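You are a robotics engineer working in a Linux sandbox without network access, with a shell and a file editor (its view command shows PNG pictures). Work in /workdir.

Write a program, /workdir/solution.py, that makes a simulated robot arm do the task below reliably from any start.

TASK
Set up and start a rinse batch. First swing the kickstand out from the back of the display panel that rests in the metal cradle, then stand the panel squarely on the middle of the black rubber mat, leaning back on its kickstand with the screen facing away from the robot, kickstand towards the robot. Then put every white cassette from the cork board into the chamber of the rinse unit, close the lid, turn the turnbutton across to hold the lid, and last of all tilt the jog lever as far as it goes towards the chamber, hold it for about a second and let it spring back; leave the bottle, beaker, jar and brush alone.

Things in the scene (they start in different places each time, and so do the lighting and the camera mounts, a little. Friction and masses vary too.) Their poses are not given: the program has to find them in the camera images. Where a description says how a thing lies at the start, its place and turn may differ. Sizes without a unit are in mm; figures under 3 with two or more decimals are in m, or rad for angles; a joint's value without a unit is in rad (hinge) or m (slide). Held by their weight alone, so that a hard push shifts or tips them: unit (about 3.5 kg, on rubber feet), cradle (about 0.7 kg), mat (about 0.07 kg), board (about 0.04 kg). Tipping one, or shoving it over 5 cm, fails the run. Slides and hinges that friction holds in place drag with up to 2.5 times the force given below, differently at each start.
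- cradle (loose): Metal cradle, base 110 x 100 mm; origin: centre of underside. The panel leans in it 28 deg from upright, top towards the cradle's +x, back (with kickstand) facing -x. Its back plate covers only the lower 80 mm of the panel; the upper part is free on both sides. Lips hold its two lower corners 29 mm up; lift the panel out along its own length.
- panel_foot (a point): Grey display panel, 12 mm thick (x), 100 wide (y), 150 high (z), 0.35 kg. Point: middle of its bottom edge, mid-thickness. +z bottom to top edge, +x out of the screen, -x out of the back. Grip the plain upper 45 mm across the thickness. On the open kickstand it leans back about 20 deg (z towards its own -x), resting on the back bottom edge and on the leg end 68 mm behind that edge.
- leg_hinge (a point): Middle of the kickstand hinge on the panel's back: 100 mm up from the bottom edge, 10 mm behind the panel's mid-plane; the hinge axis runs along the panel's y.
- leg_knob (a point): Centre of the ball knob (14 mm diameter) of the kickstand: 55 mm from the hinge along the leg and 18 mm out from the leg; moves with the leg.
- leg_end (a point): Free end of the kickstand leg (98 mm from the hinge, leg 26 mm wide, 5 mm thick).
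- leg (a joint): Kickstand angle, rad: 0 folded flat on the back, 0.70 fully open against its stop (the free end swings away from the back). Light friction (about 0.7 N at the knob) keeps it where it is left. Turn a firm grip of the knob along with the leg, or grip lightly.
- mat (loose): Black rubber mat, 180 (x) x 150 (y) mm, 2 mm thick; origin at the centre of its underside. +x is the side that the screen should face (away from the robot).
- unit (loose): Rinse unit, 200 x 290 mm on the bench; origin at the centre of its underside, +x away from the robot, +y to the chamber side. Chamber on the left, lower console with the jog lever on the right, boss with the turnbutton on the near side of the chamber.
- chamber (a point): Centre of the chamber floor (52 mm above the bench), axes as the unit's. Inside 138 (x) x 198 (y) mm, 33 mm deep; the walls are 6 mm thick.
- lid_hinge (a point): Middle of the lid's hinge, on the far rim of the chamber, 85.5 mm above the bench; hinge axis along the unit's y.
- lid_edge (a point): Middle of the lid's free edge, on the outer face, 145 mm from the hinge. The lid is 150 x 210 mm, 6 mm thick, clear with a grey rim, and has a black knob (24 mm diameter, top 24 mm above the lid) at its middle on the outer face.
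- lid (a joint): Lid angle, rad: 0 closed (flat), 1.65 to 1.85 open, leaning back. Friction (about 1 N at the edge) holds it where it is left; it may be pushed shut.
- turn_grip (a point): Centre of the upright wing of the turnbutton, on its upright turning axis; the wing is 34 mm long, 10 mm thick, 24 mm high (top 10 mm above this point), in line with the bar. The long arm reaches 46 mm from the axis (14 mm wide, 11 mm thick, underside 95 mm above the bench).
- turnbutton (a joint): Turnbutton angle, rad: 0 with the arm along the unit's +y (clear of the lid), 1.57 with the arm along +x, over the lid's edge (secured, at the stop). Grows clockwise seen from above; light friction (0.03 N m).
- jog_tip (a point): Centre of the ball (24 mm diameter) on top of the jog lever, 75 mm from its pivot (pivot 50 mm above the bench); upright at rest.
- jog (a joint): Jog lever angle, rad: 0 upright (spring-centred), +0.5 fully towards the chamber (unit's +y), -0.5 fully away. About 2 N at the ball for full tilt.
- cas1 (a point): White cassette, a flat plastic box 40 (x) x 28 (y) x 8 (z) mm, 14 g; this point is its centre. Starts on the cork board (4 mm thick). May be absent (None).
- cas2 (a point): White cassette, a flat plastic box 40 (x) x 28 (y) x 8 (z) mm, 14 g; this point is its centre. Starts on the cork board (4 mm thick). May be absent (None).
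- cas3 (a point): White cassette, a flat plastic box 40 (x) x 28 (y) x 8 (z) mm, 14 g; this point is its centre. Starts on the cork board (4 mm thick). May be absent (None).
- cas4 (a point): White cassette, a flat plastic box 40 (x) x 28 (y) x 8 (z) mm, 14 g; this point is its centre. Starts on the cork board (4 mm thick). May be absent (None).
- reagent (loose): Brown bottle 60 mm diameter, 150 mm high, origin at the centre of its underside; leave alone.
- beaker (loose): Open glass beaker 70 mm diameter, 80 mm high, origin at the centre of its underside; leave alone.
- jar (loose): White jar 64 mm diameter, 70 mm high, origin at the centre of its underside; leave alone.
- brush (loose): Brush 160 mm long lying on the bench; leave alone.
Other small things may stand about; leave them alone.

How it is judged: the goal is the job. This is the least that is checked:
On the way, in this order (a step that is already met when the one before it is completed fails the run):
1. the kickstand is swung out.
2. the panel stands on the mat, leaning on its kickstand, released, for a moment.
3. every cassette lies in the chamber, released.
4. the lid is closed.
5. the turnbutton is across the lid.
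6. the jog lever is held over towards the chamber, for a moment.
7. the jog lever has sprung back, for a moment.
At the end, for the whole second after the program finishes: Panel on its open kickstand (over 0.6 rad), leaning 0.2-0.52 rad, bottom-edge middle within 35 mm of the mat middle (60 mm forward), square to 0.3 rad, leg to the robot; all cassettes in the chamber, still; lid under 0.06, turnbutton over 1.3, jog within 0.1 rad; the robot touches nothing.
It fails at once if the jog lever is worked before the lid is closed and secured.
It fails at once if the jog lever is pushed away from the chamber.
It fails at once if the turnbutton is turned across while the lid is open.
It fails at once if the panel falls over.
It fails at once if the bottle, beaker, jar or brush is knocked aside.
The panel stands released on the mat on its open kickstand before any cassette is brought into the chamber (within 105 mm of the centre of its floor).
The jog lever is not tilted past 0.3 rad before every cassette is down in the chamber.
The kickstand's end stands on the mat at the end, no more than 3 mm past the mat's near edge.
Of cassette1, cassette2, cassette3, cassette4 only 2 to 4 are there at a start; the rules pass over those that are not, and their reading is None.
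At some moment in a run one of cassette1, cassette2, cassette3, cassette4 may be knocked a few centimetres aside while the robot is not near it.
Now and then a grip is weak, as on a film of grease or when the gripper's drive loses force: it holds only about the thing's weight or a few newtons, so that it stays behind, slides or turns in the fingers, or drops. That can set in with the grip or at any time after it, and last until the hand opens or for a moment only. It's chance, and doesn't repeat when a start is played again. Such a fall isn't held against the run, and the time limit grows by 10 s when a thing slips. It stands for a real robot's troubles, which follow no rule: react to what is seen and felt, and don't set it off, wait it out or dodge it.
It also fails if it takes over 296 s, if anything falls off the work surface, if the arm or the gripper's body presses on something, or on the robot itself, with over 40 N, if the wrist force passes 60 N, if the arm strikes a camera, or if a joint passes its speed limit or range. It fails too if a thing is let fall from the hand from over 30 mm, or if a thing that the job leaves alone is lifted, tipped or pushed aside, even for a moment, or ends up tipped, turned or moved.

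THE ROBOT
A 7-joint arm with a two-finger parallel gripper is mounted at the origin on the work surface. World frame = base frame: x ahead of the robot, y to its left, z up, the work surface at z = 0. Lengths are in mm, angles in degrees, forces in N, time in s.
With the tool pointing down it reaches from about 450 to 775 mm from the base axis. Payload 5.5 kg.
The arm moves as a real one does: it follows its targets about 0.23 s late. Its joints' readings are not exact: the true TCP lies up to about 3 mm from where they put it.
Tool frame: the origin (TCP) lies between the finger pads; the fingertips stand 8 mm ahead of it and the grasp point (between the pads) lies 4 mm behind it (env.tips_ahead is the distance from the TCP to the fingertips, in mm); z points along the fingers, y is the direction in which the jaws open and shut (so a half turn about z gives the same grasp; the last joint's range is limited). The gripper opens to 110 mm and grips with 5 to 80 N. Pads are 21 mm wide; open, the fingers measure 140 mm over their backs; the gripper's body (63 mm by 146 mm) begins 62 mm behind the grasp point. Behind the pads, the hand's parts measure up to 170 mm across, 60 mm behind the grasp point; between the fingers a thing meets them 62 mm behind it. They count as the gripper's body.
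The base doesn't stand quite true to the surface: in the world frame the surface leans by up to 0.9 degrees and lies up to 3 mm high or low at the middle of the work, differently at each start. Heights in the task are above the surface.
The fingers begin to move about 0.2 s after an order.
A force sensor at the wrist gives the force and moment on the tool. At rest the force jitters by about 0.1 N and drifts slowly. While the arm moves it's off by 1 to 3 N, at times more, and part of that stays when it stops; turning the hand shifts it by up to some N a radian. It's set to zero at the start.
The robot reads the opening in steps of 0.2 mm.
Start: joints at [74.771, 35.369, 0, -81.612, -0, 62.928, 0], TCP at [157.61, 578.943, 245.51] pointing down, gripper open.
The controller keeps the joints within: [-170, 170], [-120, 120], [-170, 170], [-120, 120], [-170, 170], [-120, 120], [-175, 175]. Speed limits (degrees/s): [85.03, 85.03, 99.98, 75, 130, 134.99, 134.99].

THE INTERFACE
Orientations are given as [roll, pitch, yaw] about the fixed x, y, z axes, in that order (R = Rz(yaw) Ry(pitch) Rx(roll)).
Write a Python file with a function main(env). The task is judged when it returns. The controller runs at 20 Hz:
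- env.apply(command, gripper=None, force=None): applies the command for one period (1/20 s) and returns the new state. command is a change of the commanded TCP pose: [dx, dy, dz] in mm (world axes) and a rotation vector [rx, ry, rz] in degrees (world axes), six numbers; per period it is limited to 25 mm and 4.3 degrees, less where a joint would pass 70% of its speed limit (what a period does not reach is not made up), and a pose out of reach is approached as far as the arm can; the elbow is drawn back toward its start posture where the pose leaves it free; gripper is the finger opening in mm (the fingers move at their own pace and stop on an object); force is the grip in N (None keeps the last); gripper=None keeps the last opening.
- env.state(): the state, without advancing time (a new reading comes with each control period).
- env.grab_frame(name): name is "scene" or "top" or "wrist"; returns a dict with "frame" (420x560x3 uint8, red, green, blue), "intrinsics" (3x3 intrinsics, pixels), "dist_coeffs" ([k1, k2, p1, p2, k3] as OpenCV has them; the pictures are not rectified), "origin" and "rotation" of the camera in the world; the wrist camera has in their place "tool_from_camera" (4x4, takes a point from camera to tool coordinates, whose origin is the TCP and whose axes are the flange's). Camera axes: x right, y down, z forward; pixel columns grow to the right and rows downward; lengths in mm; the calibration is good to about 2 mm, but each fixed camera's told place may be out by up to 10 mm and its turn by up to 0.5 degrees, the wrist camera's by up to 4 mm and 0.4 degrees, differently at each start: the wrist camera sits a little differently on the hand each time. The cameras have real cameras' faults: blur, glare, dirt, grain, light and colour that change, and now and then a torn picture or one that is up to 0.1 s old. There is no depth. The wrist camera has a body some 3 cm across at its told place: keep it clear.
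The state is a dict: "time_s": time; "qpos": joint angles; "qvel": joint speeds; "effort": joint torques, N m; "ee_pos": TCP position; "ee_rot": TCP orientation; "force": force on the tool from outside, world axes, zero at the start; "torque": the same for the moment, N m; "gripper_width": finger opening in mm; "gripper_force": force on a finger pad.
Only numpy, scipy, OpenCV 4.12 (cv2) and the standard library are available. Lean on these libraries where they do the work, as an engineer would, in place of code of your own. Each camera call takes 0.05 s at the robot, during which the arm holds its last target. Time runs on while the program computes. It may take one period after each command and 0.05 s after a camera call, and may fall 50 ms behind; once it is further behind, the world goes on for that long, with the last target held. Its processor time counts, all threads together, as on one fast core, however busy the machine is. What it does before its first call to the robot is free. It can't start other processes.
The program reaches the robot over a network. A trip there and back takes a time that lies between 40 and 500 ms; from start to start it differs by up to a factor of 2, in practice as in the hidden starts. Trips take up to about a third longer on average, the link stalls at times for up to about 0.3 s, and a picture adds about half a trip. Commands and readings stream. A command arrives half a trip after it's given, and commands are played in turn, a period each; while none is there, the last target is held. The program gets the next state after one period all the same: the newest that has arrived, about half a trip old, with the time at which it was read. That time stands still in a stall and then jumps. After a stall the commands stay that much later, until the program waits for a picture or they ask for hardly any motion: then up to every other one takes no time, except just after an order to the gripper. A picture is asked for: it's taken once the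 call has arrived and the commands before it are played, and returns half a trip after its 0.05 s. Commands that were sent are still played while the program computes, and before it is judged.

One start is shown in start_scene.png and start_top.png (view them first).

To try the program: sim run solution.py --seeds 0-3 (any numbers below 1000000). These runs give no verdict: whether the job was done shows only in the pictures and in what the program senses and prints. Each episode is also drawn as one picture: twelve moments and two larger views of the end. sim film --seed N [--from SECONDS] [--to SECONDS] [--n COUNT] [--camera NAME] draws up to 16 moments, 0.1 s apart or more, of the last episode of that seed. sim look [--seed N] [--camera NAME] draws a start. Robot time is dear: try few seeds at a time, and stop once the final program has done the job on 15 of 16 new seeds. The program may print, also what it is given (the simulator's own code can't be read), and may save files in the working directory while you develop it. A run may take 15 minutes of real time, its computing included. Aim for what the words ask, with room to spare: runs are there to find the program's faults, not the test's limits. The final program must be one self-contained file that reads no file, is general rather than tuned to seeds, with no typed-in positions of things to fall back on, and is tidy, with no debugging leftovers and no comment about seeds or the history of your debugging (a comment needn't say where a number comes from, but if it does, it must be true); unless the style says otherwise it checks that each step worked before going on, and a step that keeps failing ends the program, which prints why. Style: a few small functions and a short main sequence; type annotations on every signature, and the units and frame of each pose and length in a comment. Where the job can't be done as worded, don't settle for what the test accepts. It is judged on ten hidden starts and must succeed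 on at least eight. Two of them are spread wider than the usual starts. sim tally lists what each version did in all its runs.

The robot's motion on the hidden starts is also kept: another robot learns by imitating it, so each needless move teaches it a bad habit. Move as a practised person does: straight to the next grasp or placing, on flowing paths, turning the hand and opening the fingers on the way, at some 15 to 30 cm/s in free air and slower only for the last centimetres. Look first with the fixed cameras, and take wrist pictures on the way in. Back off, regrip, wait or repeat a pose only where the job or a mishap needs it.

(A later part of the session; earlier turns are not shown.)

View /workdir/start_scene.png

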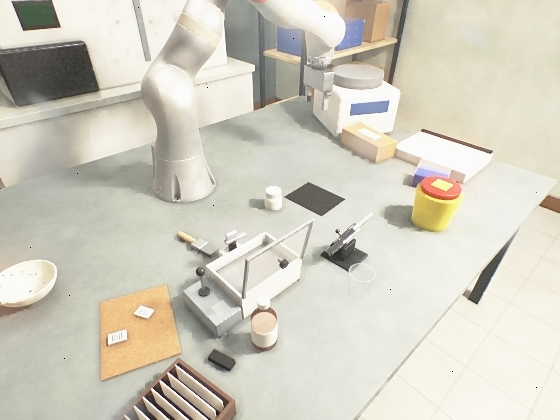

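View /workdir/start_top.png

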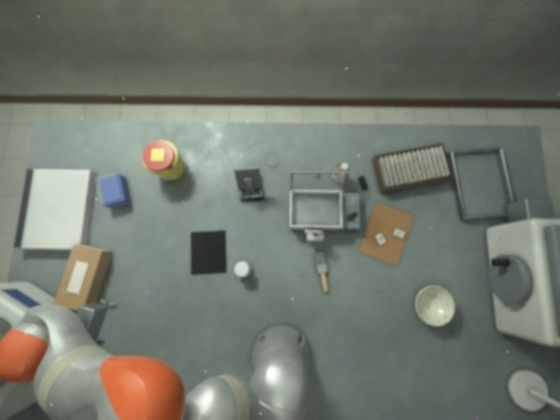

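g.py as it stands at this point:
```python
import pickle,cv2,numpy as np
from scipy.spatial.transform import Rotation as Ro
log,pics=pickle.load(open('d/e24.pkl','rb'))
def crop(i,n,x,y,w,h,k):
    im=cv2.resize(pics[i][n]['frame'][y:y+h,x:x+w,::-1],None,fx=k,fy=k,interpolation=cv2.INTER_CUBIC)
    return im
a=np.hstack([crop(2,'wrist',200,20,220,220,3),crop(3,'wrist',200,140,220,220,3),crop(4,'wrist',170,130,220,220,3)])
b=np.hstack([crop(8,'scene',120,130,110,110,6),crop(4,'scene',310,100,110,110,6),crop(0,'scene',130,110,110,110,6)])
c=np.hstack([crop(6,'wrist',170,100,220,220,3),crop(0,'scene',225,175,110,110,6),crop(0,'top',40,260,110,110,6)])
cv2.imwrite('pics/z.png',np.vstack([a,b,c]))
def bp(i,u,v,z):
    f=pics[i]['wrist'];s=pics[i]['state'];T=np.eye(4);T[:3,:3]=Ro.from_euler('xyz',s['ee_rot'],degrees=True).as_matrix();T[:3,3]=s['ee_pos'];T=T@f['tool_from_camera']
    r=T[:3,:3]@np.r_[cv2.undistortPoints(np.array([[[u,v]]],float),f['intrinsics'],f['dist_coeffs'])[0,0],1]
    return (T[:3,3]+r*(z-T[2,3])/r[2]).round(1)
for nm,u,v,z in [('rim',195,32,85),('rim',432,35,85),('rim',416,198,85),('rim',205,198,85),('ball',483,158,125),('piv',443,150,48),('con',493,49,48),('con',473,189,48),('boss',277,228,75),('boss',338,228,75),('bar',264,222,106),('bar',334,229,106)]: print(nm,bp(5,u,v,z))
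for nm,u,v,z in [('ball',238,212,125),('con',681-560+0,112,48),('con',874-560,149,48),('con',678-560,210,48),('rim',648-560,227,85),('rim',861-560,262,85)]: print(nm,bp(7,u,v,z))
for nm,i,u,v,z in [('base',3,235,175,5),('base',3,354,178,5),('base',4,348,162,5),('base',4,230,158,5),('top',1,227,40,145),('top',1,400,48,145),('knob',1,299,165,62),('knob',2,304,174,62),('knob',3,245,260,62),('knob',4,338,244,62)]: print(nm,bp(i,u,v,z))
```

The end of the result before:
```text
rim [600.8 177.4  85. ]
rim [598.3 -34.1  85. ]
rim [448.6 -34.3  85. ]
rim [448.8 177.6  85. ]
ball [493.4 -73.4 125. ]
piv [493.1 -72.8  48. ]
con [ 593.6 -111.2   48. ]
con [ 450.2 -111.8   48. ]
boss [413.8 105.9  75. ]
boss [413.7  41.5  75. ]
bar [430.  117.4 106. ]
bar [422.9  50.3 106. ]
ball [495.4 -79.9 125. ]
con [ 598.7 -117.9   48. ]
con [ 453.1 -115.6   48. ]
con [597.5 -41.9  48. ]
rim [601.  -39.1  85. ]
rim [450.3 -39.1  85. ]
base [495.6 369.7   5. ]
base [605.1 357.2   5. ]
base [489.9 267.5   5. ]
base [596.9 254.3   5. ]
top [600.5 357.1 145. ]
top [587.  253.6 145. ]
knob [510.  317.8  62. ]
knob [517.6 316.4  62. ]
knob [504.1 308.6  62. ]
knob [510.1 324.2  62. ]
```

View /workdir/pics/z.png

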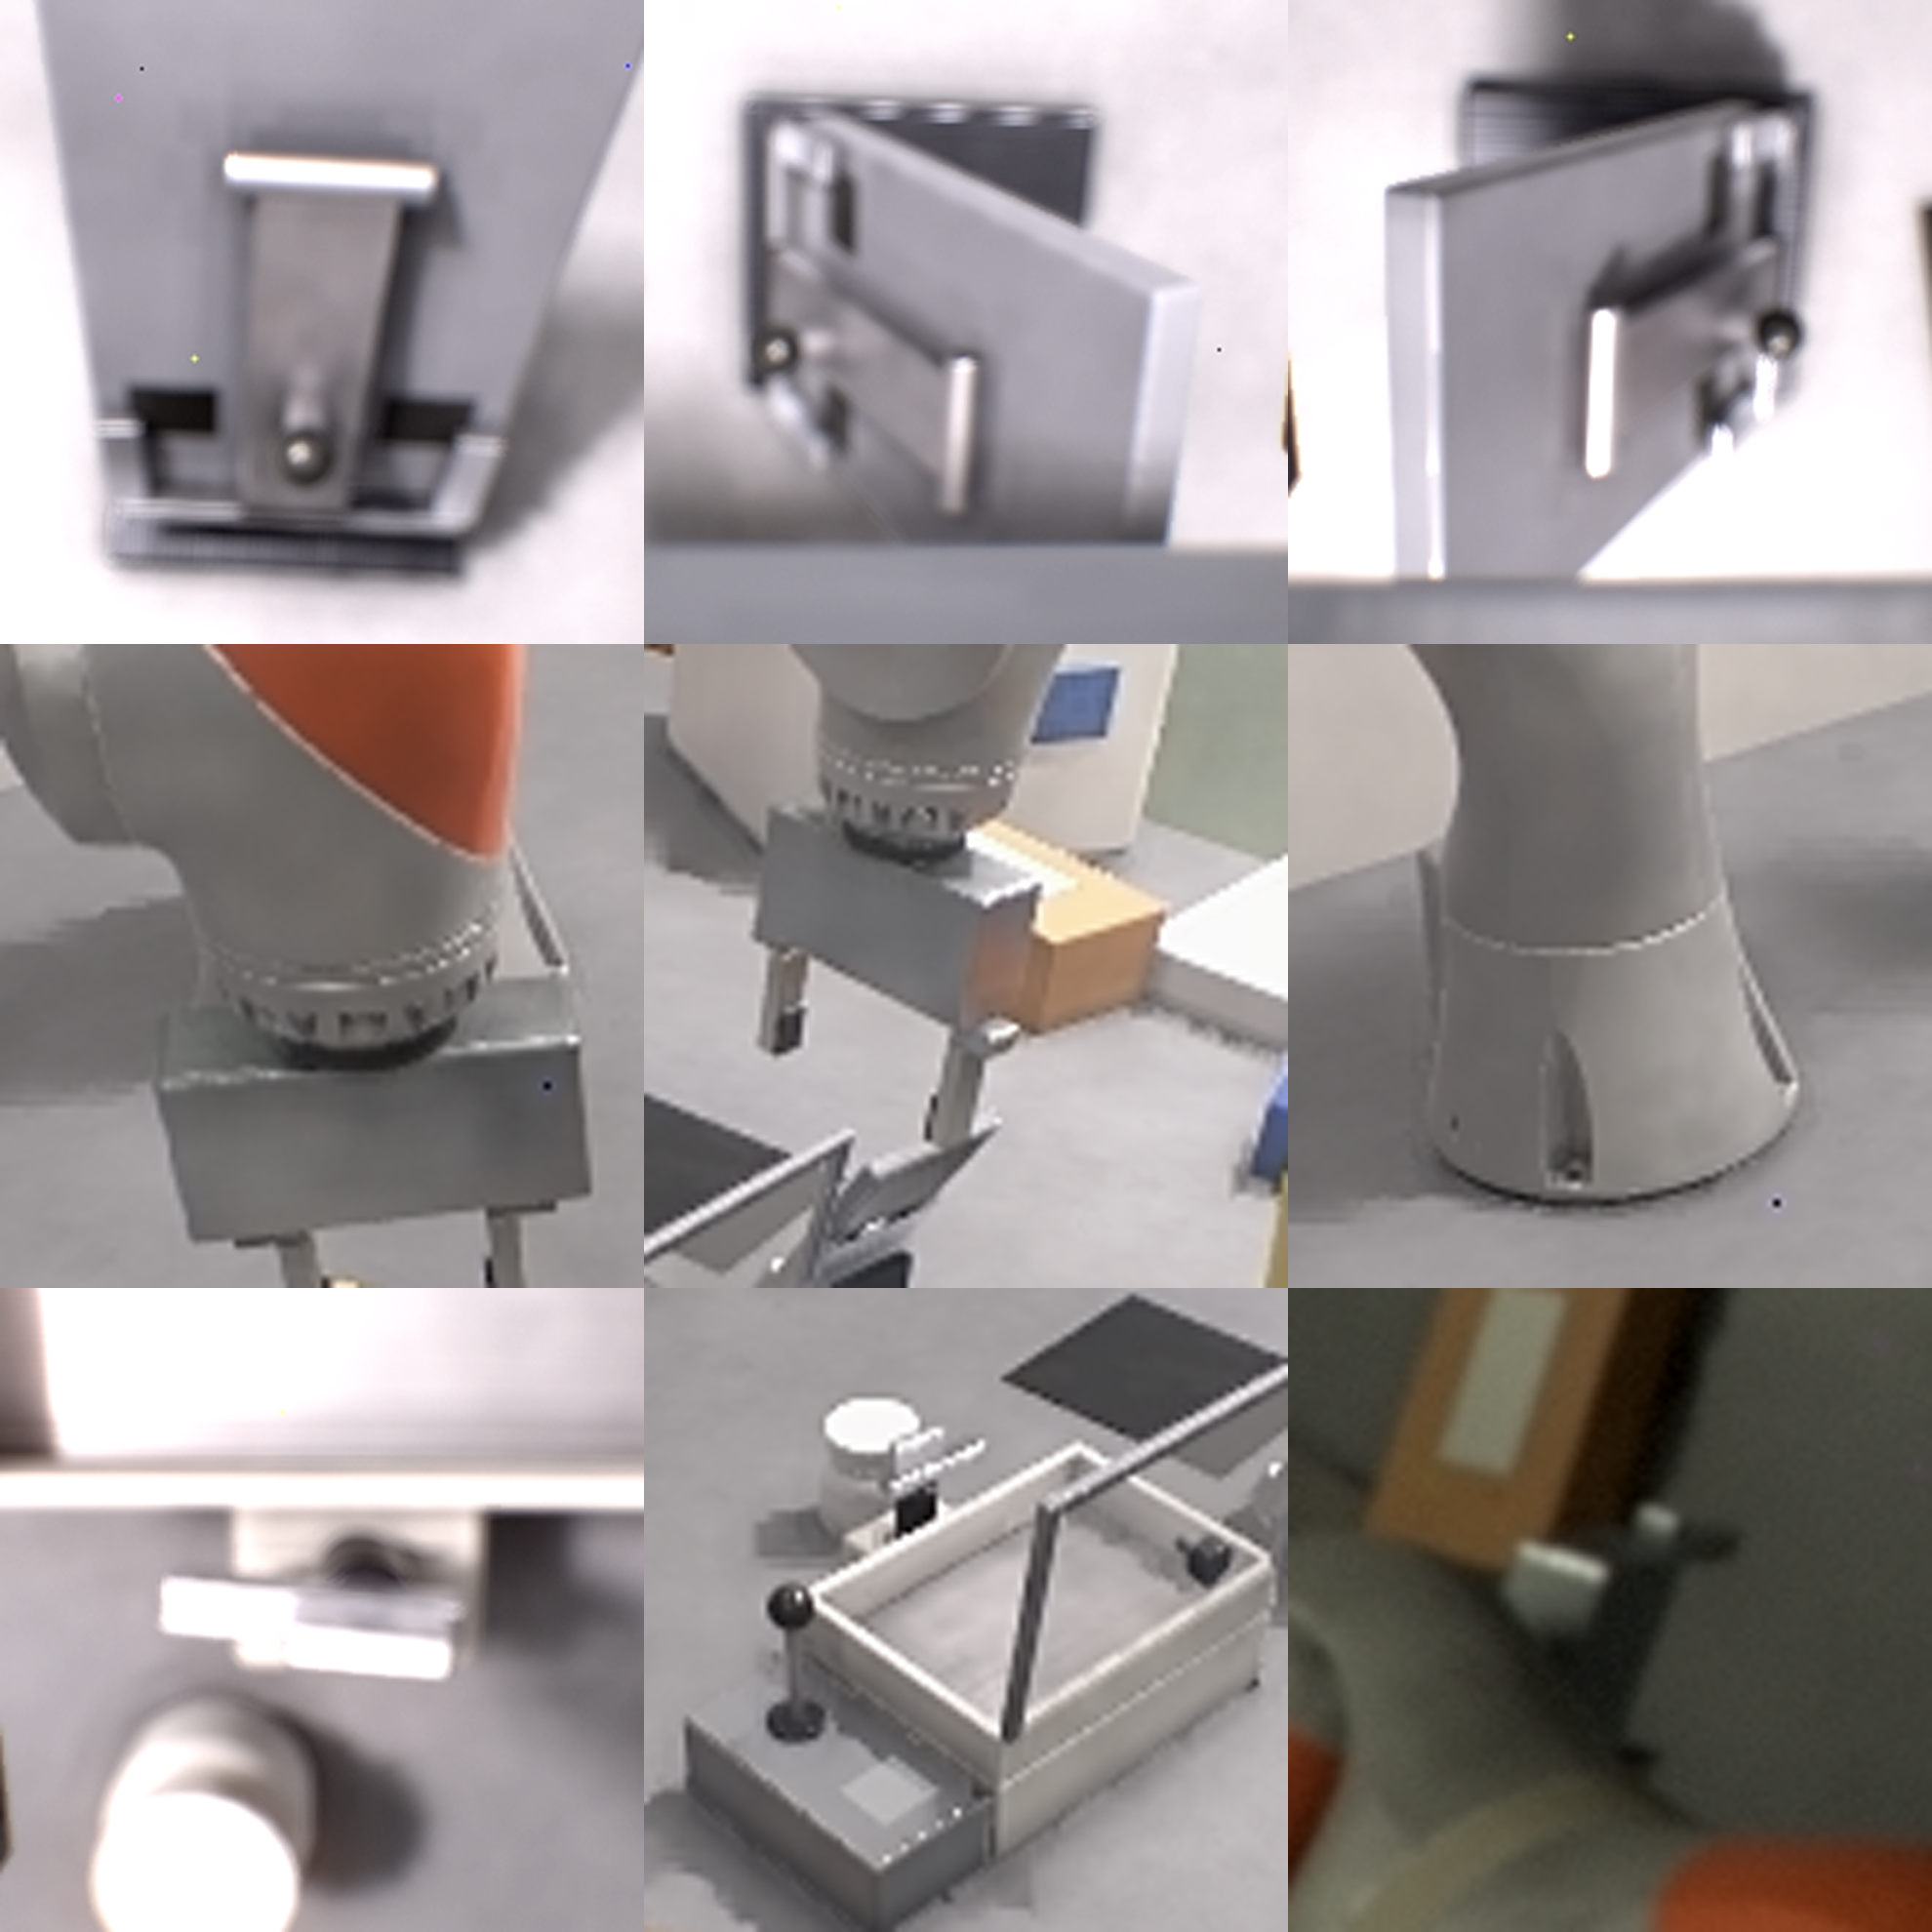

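```bash
cd /workdir; cat > vi.py <<'E'
import cv2, numpy as np
from typing import NamedTuple
from scipy.optimize import least_squares
from scipy.spatial import ConvexHull
from scipy.spatial.transform import Rotation
cv2.setNumThreads(0)
def frame(pos=(0,0,0),turn=(0,0,0)):
    T=np.eye(4); T[:3,:3]=cv2.Rodrigues(np.radians(np.asarray(turn,float)))[0]; T[:3,3]=pos; return T
def euler_frame(pos,rpy):
    T=frame(pos); T[:3,:3]=Rotation.from_euler('xyz',rpy,degrees=True).as_matrix(); return T
def at(T,p): return np.asarray(p,float)@T[:3,:3].T+T[:3,3]
class Part(NamedTuple):
    points: np.ndarray
    planes: np.ndarray
    flat: bool
def hull(points,flat):
    return Part(points,np.unique(ConvexHull(points).equations.round(6),axis=0),flat)
def box(x,y,z,T=np.eye(4)):
    return hull(at(T,[(a,b,c) for a in x for b in y for c in z]),True)
def lathe(centre,profile):
    a=np.linspace(0,2*np.pi,16,endpoint=False)
    return hull(np.vstack([np.c_[r*np.cos(a),r*np.sin(a),z+0*a] for r,z in profile])+centre,False)
def ball(centre,r):
    return lathe(centre,[(1.03*r*np.cos(a),1.03*r*np.sin(a)) for a in np.radians([-70,-35,0,35,70])])
G=dict(fx=-33,fz=9,bt=5,sx=8,sw=30,sz=50,bp=4,bw=50,lip=12,
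 cz=46,cx=73,cy=185,ub=6,jx=-31,jy=-145,tx=-97,bz=70,bx=-110,by=30,tz=120,
 hb=-66,ht=-138,ft=15,pl=-16,pt=3,fr=50,fz2=-165,fw=10.5,hx=31.5,hy=73,
 BX=115,BY=87)
def shapes(g):
    P=frame((g['fx'],0,g['fz']),(0,28,0))
    return dict(
    mat=[box((-90,90),(-75,75),(0,2))],
    board=[box((-g['BX'],g['BX']),(-g['BY'],g['BY']),(0,4))],
    cradle=[box((-55,55),(-50,50),(0,g['bt'])),box((g['sx'],g['sx']+6),(-g['sw'],g['sw']),(0,g['sz'])),
        box((6,6+g['bp']),(-g['bw'],g['bw']),(-3,80),P),box((-6,6),(-50,50),(0,150),P),
        box((-12.5,-7.5),(-13,13),(2,100),P),box((-13,-6),(-18,18),(96.5,103.5),P),ball(at(P,(-28,0,45)),7),
        box((-g['lip'],6),(38,50),(-3,29),P),box((-g['lip'],6),(-50,-38),(-3,29),P)],
    unit=[box((-75,-69),(-105,105),(g['ub'],85)),box((69,75),(-105,105),(g['ub'],85)),
        box((-69,69),(99,105),(g['ub'],85)),box((-69,69),(-105,-99),(g['ub'],85)),box((-69,69),(-99,99),(g['ub'],52)),
        box((-g['cx'],g['cx']),(-g['cy'],-105),(g['ub'],g['cz'])),box((g['bx'],-75),(-g['by'],g['by']),(g['ub'],g['bz'])),
        lathe((g['tx'],0,0),[(9,g['bz']),(9,95)]),box((g['tx']-7,g['tx']+7),(-17,46),(95,106)),box((g['tx']-5,g['tx']+5),(-17,17),(106,g['tz']+10)),
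        ball((g['jx'],g['jy'],125),12),lathe((g['jx'],g['jy'],0),[(4,50),(4,120)]),lathe((g['jx'],g['jy'],0),[(16,g['cz']),(16,g['cz']+4)])])
def hand_shape(w,g=G):
    parts=[box((-g['hx'],g['hx']),(-g['hy'],g['hy']),(g['ht'],g['hb'])),lathe((0,0,0),[(32,-149.5),(g['fr'],g['fz2']),(g['fr'],-215)]),lathe((0,0,0),[(32,-150),(32,g['ht'])])]
    for s in (-1,1):
        parts+=[box((-g['fw'],g['fw']),(s*(w/2+g['pt']),s*(w/2+g['ft'])),(g['hb'],8)),box((-g['fw'],g['fw']),(s*w/2,s*(w/2+g['pt'])),(g['pl'],8))]
    return parts
SHAPES=shapes(G)
class View(NamedTuple):
    camera: str
    image: np.ndarray
    K: np.ndarray
    told: np.ndarray
def make_view(name,shots,tool):
    s=shots[0]; K=s['intrinsics']
    im=np.median([x['frame'] for x in shots],axis=0).astype('f4') if len(shots)>1 else s['frame'].astype('f4')
    if name=='wrist':
        im=cv2.resize(cv2.undistort(im,K,s['dist_coeffs']),None,fx=.5,fy=.5,interpolation=cv2.INTER_AREA)
        return View(name,im,np.array([[.5,0,-.25],[0,.5,-.25],[0,0,1]])@K,tool@s['tool_from_camera'])
    return View(name,cv2.undistort(im,K,s['dist_coeffs']),K,euler_frame(s['origin'],s['rotation']))
def pixels(K,pts):
    q=pts@K.T; return q[...,:2]/q[...,2:]
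def grey(im): return im@np.full(3,1/3,'f4')
def orange(im): return im[...,0]-im[...,2]
PATCH=8; FINE=3
BLUR=dict(top=1.3,scene=.7,wrist=.9)
def render(parts,K,corner,size):
    """parts: list of (Part, cam_from_part)"""
    h,w=size[1]*FINE,size[0]*FINE
    x=((corner[0]+(np.arange(w)+.5)/FINE-.5-K[0,2])/K[0,0]).astype('f4')
    y=((corner[1]+(np.arange(h)+.5)/FINE-.5-K[1,2])/K[1,1]).astype('f4')
    depth=np.zeros((h,w),'f4'); label=np.zeros((h,w),int); count=1; first=[]
    for part,T in parts:
        first.append(count)
        pts=at(T,part.points)
        uv=(pixels(K,pts)-corner+.5)*FINE
        (u0,v0),(u1,v1)=np.clip([uv.min(0),uv.max(0)+1],0,(w,h)).astype(int) if pts[:,2].min()>5 else ((0,0),(w,h))
        if u1<=u0 or v1<=v0: continue
        n=part.planes[:,:3]@T[:3,:3].T; d=n@T[:3,3]-part.planes[:,3]
        m=(n/d[:,None]).astype('f4')
        inv=m[:,0,None,None]*x[u0:u1]+(m[:,1,None,None]*y[v0:v1,None]+m[:,2,None,None])
        front=inv[d<0]; near=front.min(0)
        hit=(near>inv[d>0].max(0))&(near>depth[v0:v1,u0:u1])
        depth[v0:v1,u0:u1][hit]=near[hit]
        label[v0:v1,u0:u1][hit]=count+(front[:,hit].argmin(0) if part.flat else 0)
        count+=len(front) if part.flat else 1
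    return label,depth,first+[count]
def tiles(a):
    h,w=a.shape[0]//PATCH,a.shape[1]//PATCH
    return a.reshape(h,PATCH,w,PATCH,-1).swapaxes(1,2).reshape(h*w,PATCH*PATCH,-1)
class Match(NamedTuple):
    points: np.ndarray
    seen: np.ndarray
    weight: np.ndarray
    score: float
def match(view,cam,T,shape,others=(),search=0,channel=grey,dbg=None):
    inv=np.linalg.inv(cam); C=inv@T; K=view.K
    pts=at(C,np.vstack([p.points for p in shape])); uv=pixels(K,pts[pts[:,2]>5])
    full=np.array(view.image.shape[1::-1])
    lo=np.maximum(uv.min(0)-4,search).astype(int); hi=np.minimum(uv.max(0)+4+PATCH,full-search).astype(int)
    size=(hi-lo)//PATCH*PATCH
    none=Match(np.zeros((0,3)),np.zeros((0,2)),np.zeros((0,2,2)),0.)
    if size.min()<=0: return none
    label,depth,first=render([(p,C) for p in shape]+[(p,inv@To) for s,To in others for p in s],K,lo,size)
    own=(label>0)&(label<first[len(shape)])
    F=first[-1]; w,h=size
    cell=(np.arange(h*FINE)//FINE*w)[:,None]+np.arange(w*FINE)//FINE
    cover=np.bincount((cell*F+label).ravel(),minlength=h*w*F).reshape(h,w,F).astype('f4')/FINE**2
    share=tiles(cover).mean(1)
    mine=share[:,1:first[len(shape)]].sum(1); 
    keep=(mine>.04)&(share.max(1)<.96)&(share[:,first[len(shape):][0]:].sum(1)<.03)
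    if not keep.any(): return none
    cover=cv2.GaussianBlur(cover,(0,0),BLUR[view.camera]).reshape(h,w,F)
    A=tiles(cover)[keep]
    top=np.argsort(-A.sum(1),axis=1)[:,None,:7]
    gy,gx=(np.take_along_axis(tiles(g)[keep],top,2) for g in np.gradient(cover,axis=(0,1)))
    A=np.take_along_axis(A,top,2)
    pinv=np.linalg.solve(A.mT@A+.05*np.eye(A.shape[2],dtype='f4'),A.mT)
    img=cv2.GaussianBlur(channel(view.image[lo[1]-search:lo[1]+h+search,lo[0]-search:lo[0]+w+search]),(0,0),.5)
    n=2*search+1
    I=tiles(np.lib.stride_tricks.sliding_window_view(img,(n,n)).reshape(h,w,n*n))[keep]
    I=I-I.mean(1,keepdims=True)
    shade=pinv@I; R=I-A@shade
    floor=1.+(.02*img.mean())**2
    gain=np.log((I.var(1)+floor)/(R.var(1)+floor)).sum(0); k=gain.argmax()
    shift=np.array([k%n,k//n])-search
    shade,R=shade[...,k:k+1],R[...,k:k+1]
    J=-np.concatenate([gx@shade,gy@shade],2); J=J-A@(pinv@J)
    var=4*(R.var(1)[...,None]+floor)
    H=J.mT@J/var; d=np.linalg.solve(H+.02*np.eye(2),J.mT@R/var)[...,0]
    val,vec=np.linalg.eigh(H)
    W=np.sqrt(np.maximum(val,0)/(1+val*.3**2))[...,None]*vec.mT
    mid=FINE//2
    z=tiles(np.where(own,depth,0)[mid::FINE,mid::FINE])[keep,:,0]; z=np.maximum((z>0).sum(1),1)/np.maximum(z.sum(1),1e-4)
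    vv,uu=np.mgrid[:h,:w]; centre=tiles(np.dstack([uu,vv]))[keep].mean(1)+lo
    P=at(np.linalg.inv(C),np.c_[centre,np.ones(len(z))]@np.linalg.inv(K).T*z[:,None])
    if dbg is not None: dbg.append((view,lo,label,centre,shift+d,W))
    return Match(P,centre+shift+np.clip(d,-2,2),W,float(gain[k]))
SPREAD=dict(top=[4,4,4,.2,.2,.2],scene=[4,4,4,.2,.2,.2],wrist=[2,2,2,.2,.2,.2],bench=[2,.4,.4])
class World:
    def __init__(s):
        s.x={k:np.zeros(len(v)) for k,v in SPREAD.items()}; s.seen={}; s.guess={}
    def camera(s,view): e=s.x[view.camera]; return view.told@frame(e[:3],e[3:])
    def bench(s): z,a,b=s.x['bench']; return frame((550,0,z),(a,b,0))@frame((-550,0,0))
    def pose(s,name): x,y,yaw=s.x[name]; return s.bench()@frame((x,y,0),(0,0,yaw))
    def solve(s):
        names=list(s.x); cuts=np.cumsum([len(s.x[n]) for n in names])[:-1]
        x0=np.concatenate([s.x[n] for n in names])
        mean=np.concatenate([0*s.x[n] if n in SPREAD else s.x[n] for n in names]); sig=np.concatenate([SPREAD.get(n,[50,50,20]) for n in names])
        def res(x):
            s.x=dict(zip(names,np.split(x,cuts)))
            poses={n:s.pose(n) for n in names if n not in SPREAD}
            err={n:np.linalg.inv(frame(s.x[n][:3],s.x[n][3:])) for n in BLUR}
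            out=[]
            for view,inv,thing,m in s.seen.values():
                T=err[view.camera]@inv@(poses[thing] if isinstance(thing,str) else thing)
                out.append((m.weight@(pixels(view.K,at(T,m.points))-m.seen)[...,None]).ravel())
            return np.r_[np.arcsinh(np.concatenate(out)),(x-mean)/sig]
        r=least_squares(res,x0,method='lm',x_scale=sig,ftol=1e-3); res(r.x); s.r=r; s.names=names
    def look(s,key,view,thing,shape,others=(),search=0,dbg=None):
        T=s.pose(thing) if isinstance(thing,str) else thing
        m=match(view,s.camera(view),T,shape,others,search,orange if isinstance(thing,str) and thing=='board' else grey,dbg)
        s.seen[key]=(view,np.linalg.inv(view.told),thing,m); return m
def ortho(view,cam,plane,xs,ys,channel):
    X,Y=np.meshgrid(xs,ys,indexing='ij')
    uv=pixels(view.K,at(np.linalg.inv(cam)@plane,np.dstack([X,Y,0*X]))).astype('f4')
    return cv2.remap(channel(view.image),uv[...,0],uv[...,1],cv2.INTER_LINEAR,borderMode=cv2.BORDER_REPLICATE)
def draw(dbg,k=5,size=None):
    out=[]
    for view,lo,label,centre,d,W in dbg:
        h,w=np.array(label.shape)//FINE
        im=view.image[lo[1]:lo[1]+h,lo[0]:lo[0]+w,::-1]; im=np.clip(im*200/max(np.percentile(im,90),20),0,255).astype('u1')
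        k=size/max(h,w); im=cv2.resize(im,None,fx=k,fy=k,interpolation=cv2.INTER_CUBIC)
        L=cv2.resize(label.astype('u1'),im.shape[1::-1],interpolation=cv2.INTER_NEAREST_EXACT)
        e=(L!=np.roll(L,1,0))|(L!=np.roll(L,1,1)); im[e]=im[e]*.4+np.array([0,0,255])*.6
        o=np.zeros((size,size,3),'u1'); o[:im.shape[0],:im.shape[1]]=im[:size,:size]; out.append(o)
    return out
def sheet(ims,c,name='pics/z.png'):
    ims=ims+[ims[0]*0]*(-len(ims)%c); cv2.imwrite(name,np.vstack([np.hstack(ims[i:i+c]) for i in range(0,len(ims),c)]))
E
cat > f1.py <<'E'
from vi import *
import pickle,time
np.set_printoptions(precision=2,suppress=True,linewidth=200)
log,pics=pickle.load(open('d/e24.pkl','rb'))
w=World()
w.x.update(mat=np.array([345,380,5.]),cradle=np.array([547,312,-6.7]),unit=np.array([524.5,71.6,0]),board=np.array([520,-290,29.]))
jobs=[]
for i,p in enumerate(pics[:10]):
    tool=euler_frame(p['state']['ee_pos'],p['state']['ee_rot']); wd=p['state']['gripper_width']
    V={n:make_view(n,[p[n]],tool) for n in BLUR}
    if i==0:
        for c in ('top','scene'):
            for t in SHAPES: jobs.append(((i,c,t),V[c],t,tool,wd))
        jobs.append(((i,'top','hand'),V['top'],'hand',tool,wd))
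    jobs.append(((i,'scene','hand'),V['scene'],'hand',tool,wd))
    if i in (0,8,9): jobs.append(((i,'wrist','hand'),V['wrist'],'hand',tool,wd))
    for t in {1:['cradle','mat'],2:['cradle'],3:['cradle','mat'],4:['cradle'],5:['unit'],6:['unit'],7:['unit'],8:['board'],9:['board']}.get(i,[]): jobs.append(((i,'wrist',t),V['wrist'],t,tool,wd))
def one(w,job,search,g=G,S=SHAPES,dbg=None):
    key,v,t,tool,wd=job
    hs=hand_shape(wd,g)
    if v.camera=='wrist': hs=hs[:1]+hs[3:]
    if t=='hand': return w.look(key,v,tool,hs,(),search,dbg)
    oth=[(hs,tool)] if v.camera=='wrist' else [(S[o],w.pose(o)) for o in ('unit','cradle') if o!=t and t in('mat','cradle')]
    return w.look(key,v,t,S[t],oth,search,dbg)
if __name__=='__main__':
  for search in (7,3,1,0,0):
    dbg=[];t0=time.time()
    for j in jobs: one(w,j,search,dbg=dbg)
    t1=time.time();w.solve();print(t1-t0,time.time()-t1,len(jobs),w.r.nfev,w.x)
  sheet(draw(dbg,size=330),6)
E
OMP_NUM_THREADS=1 python3 f1.py
```

View /workdir/pics/z.png

```text
0.8535740375518799 0.26536035537719727 33 7 {'top': array([13.03,  0.55, -0.1 ,  0.47, -0.09, -0.21]), 'scene': array([  0.55,  11.82, -10.1 ,   0.6 ,   0.11,  -0.2 ]), 'wrist': array([ 0.89, -0.63,  0.29, -0.46,  0.2 , -0.67]), 'bench': array([-1.56,  0.79, -0.32]), 'mat': array([354.05, 370.66,   6.63]), 'cradle': array([545.25, 314.01,  -5.39]), 'unit': array([524.65,  70.29,   0.21]), 'board': array([ 530.06, -286.37,   30.27])}
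0.5178778171539307 0.17265939712524414 33 6 {'top': array([13.32,  1.18, -0.2 ,  0.49, -0.06, -0.12]), 'scene': array([ -0.71,   6.74, -11.1 ,   0.36,   0.16,  -0.1 ]), 'wrist': array([ 1.27, -0.25,  0.17, -0.36,  0.19, -0.35]), 'bench': array([-1.12,  0.79, -0.53]), 'mat': array([354.68, 371.57,   6.49]), 'cradle': array([543.46, 312.65,  -5.89]), 'unit': array([524.48,  69.13,  -0.14]), 'board': array([ 529.83, -286.72,   30.27])}
0.43544745445251465 0.1361377239227295 33 4 {'top': array([13.72,  1.83,  0.35,  0.5 , -0.07, -0.13]), 'scene': array([ -1.27,   6.23, -10.89,   0.33,   0.19,  -0.1 ]), 'wrist': array([ 1.22, -0.48,  0.28, -0.43,  0.24, -0.28]), 'bench': array([-0.86,  0.79, -0.92]), 'mat': array([354.28, 371.45,   6.33]), 'cradle': array([544.34, 312.59,  -6.45]), 'unit': array([524.46,  68.84,  -0.2 ]), 'board': array([ 529.36, -286.82,   30.25])}
0.40482020378112793 0.1020512580871582 33 4 {'top': array([12.53,  1.24, -0.17,  0.46, -0.02, -0.09]), 'scene': array([ -2.5 ,   4.74, -10.66,   0.26,   0.26,  -0.08]), 'wrist': array([ 1.28, -0.65,  0.56, -0.46,  0.23, -0.26]), 'bench': array([-1.12,  0.77, -0.88]), 'mat': array([354.49, 371.59,   6.34]), 'cradle': array([544.66, 312.62,  -6.39]), 'unit': array([524.7 ,  68.9 ,  -0.25]), 'board': array([ 529.31, -286.78,   30.26])}
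0.33077454566955566 0.07597064971923828 33 3 {'top': array([11.76,  0.69, -0.39,  0.43,  0.01, -0.08]), 'scene': array([ -3.08,   4.59, -10.33,   0.26,   0.29,  -0.05]), 'wrist': array([ 1.28, -0.77,  0.67, -0.5 ,  0.23, -0.27]), 'bench': array([-1.22,  0.77, -0.8 ]), 'mat': array([354.58, 371.47,   6.35]), 'cradle': array([544.75, 312.57,  -6.33]), 'unit': array([524.67,  68.94,  -0.25]), 'board': array([ 529.31, -286.74,   30.27])}
```

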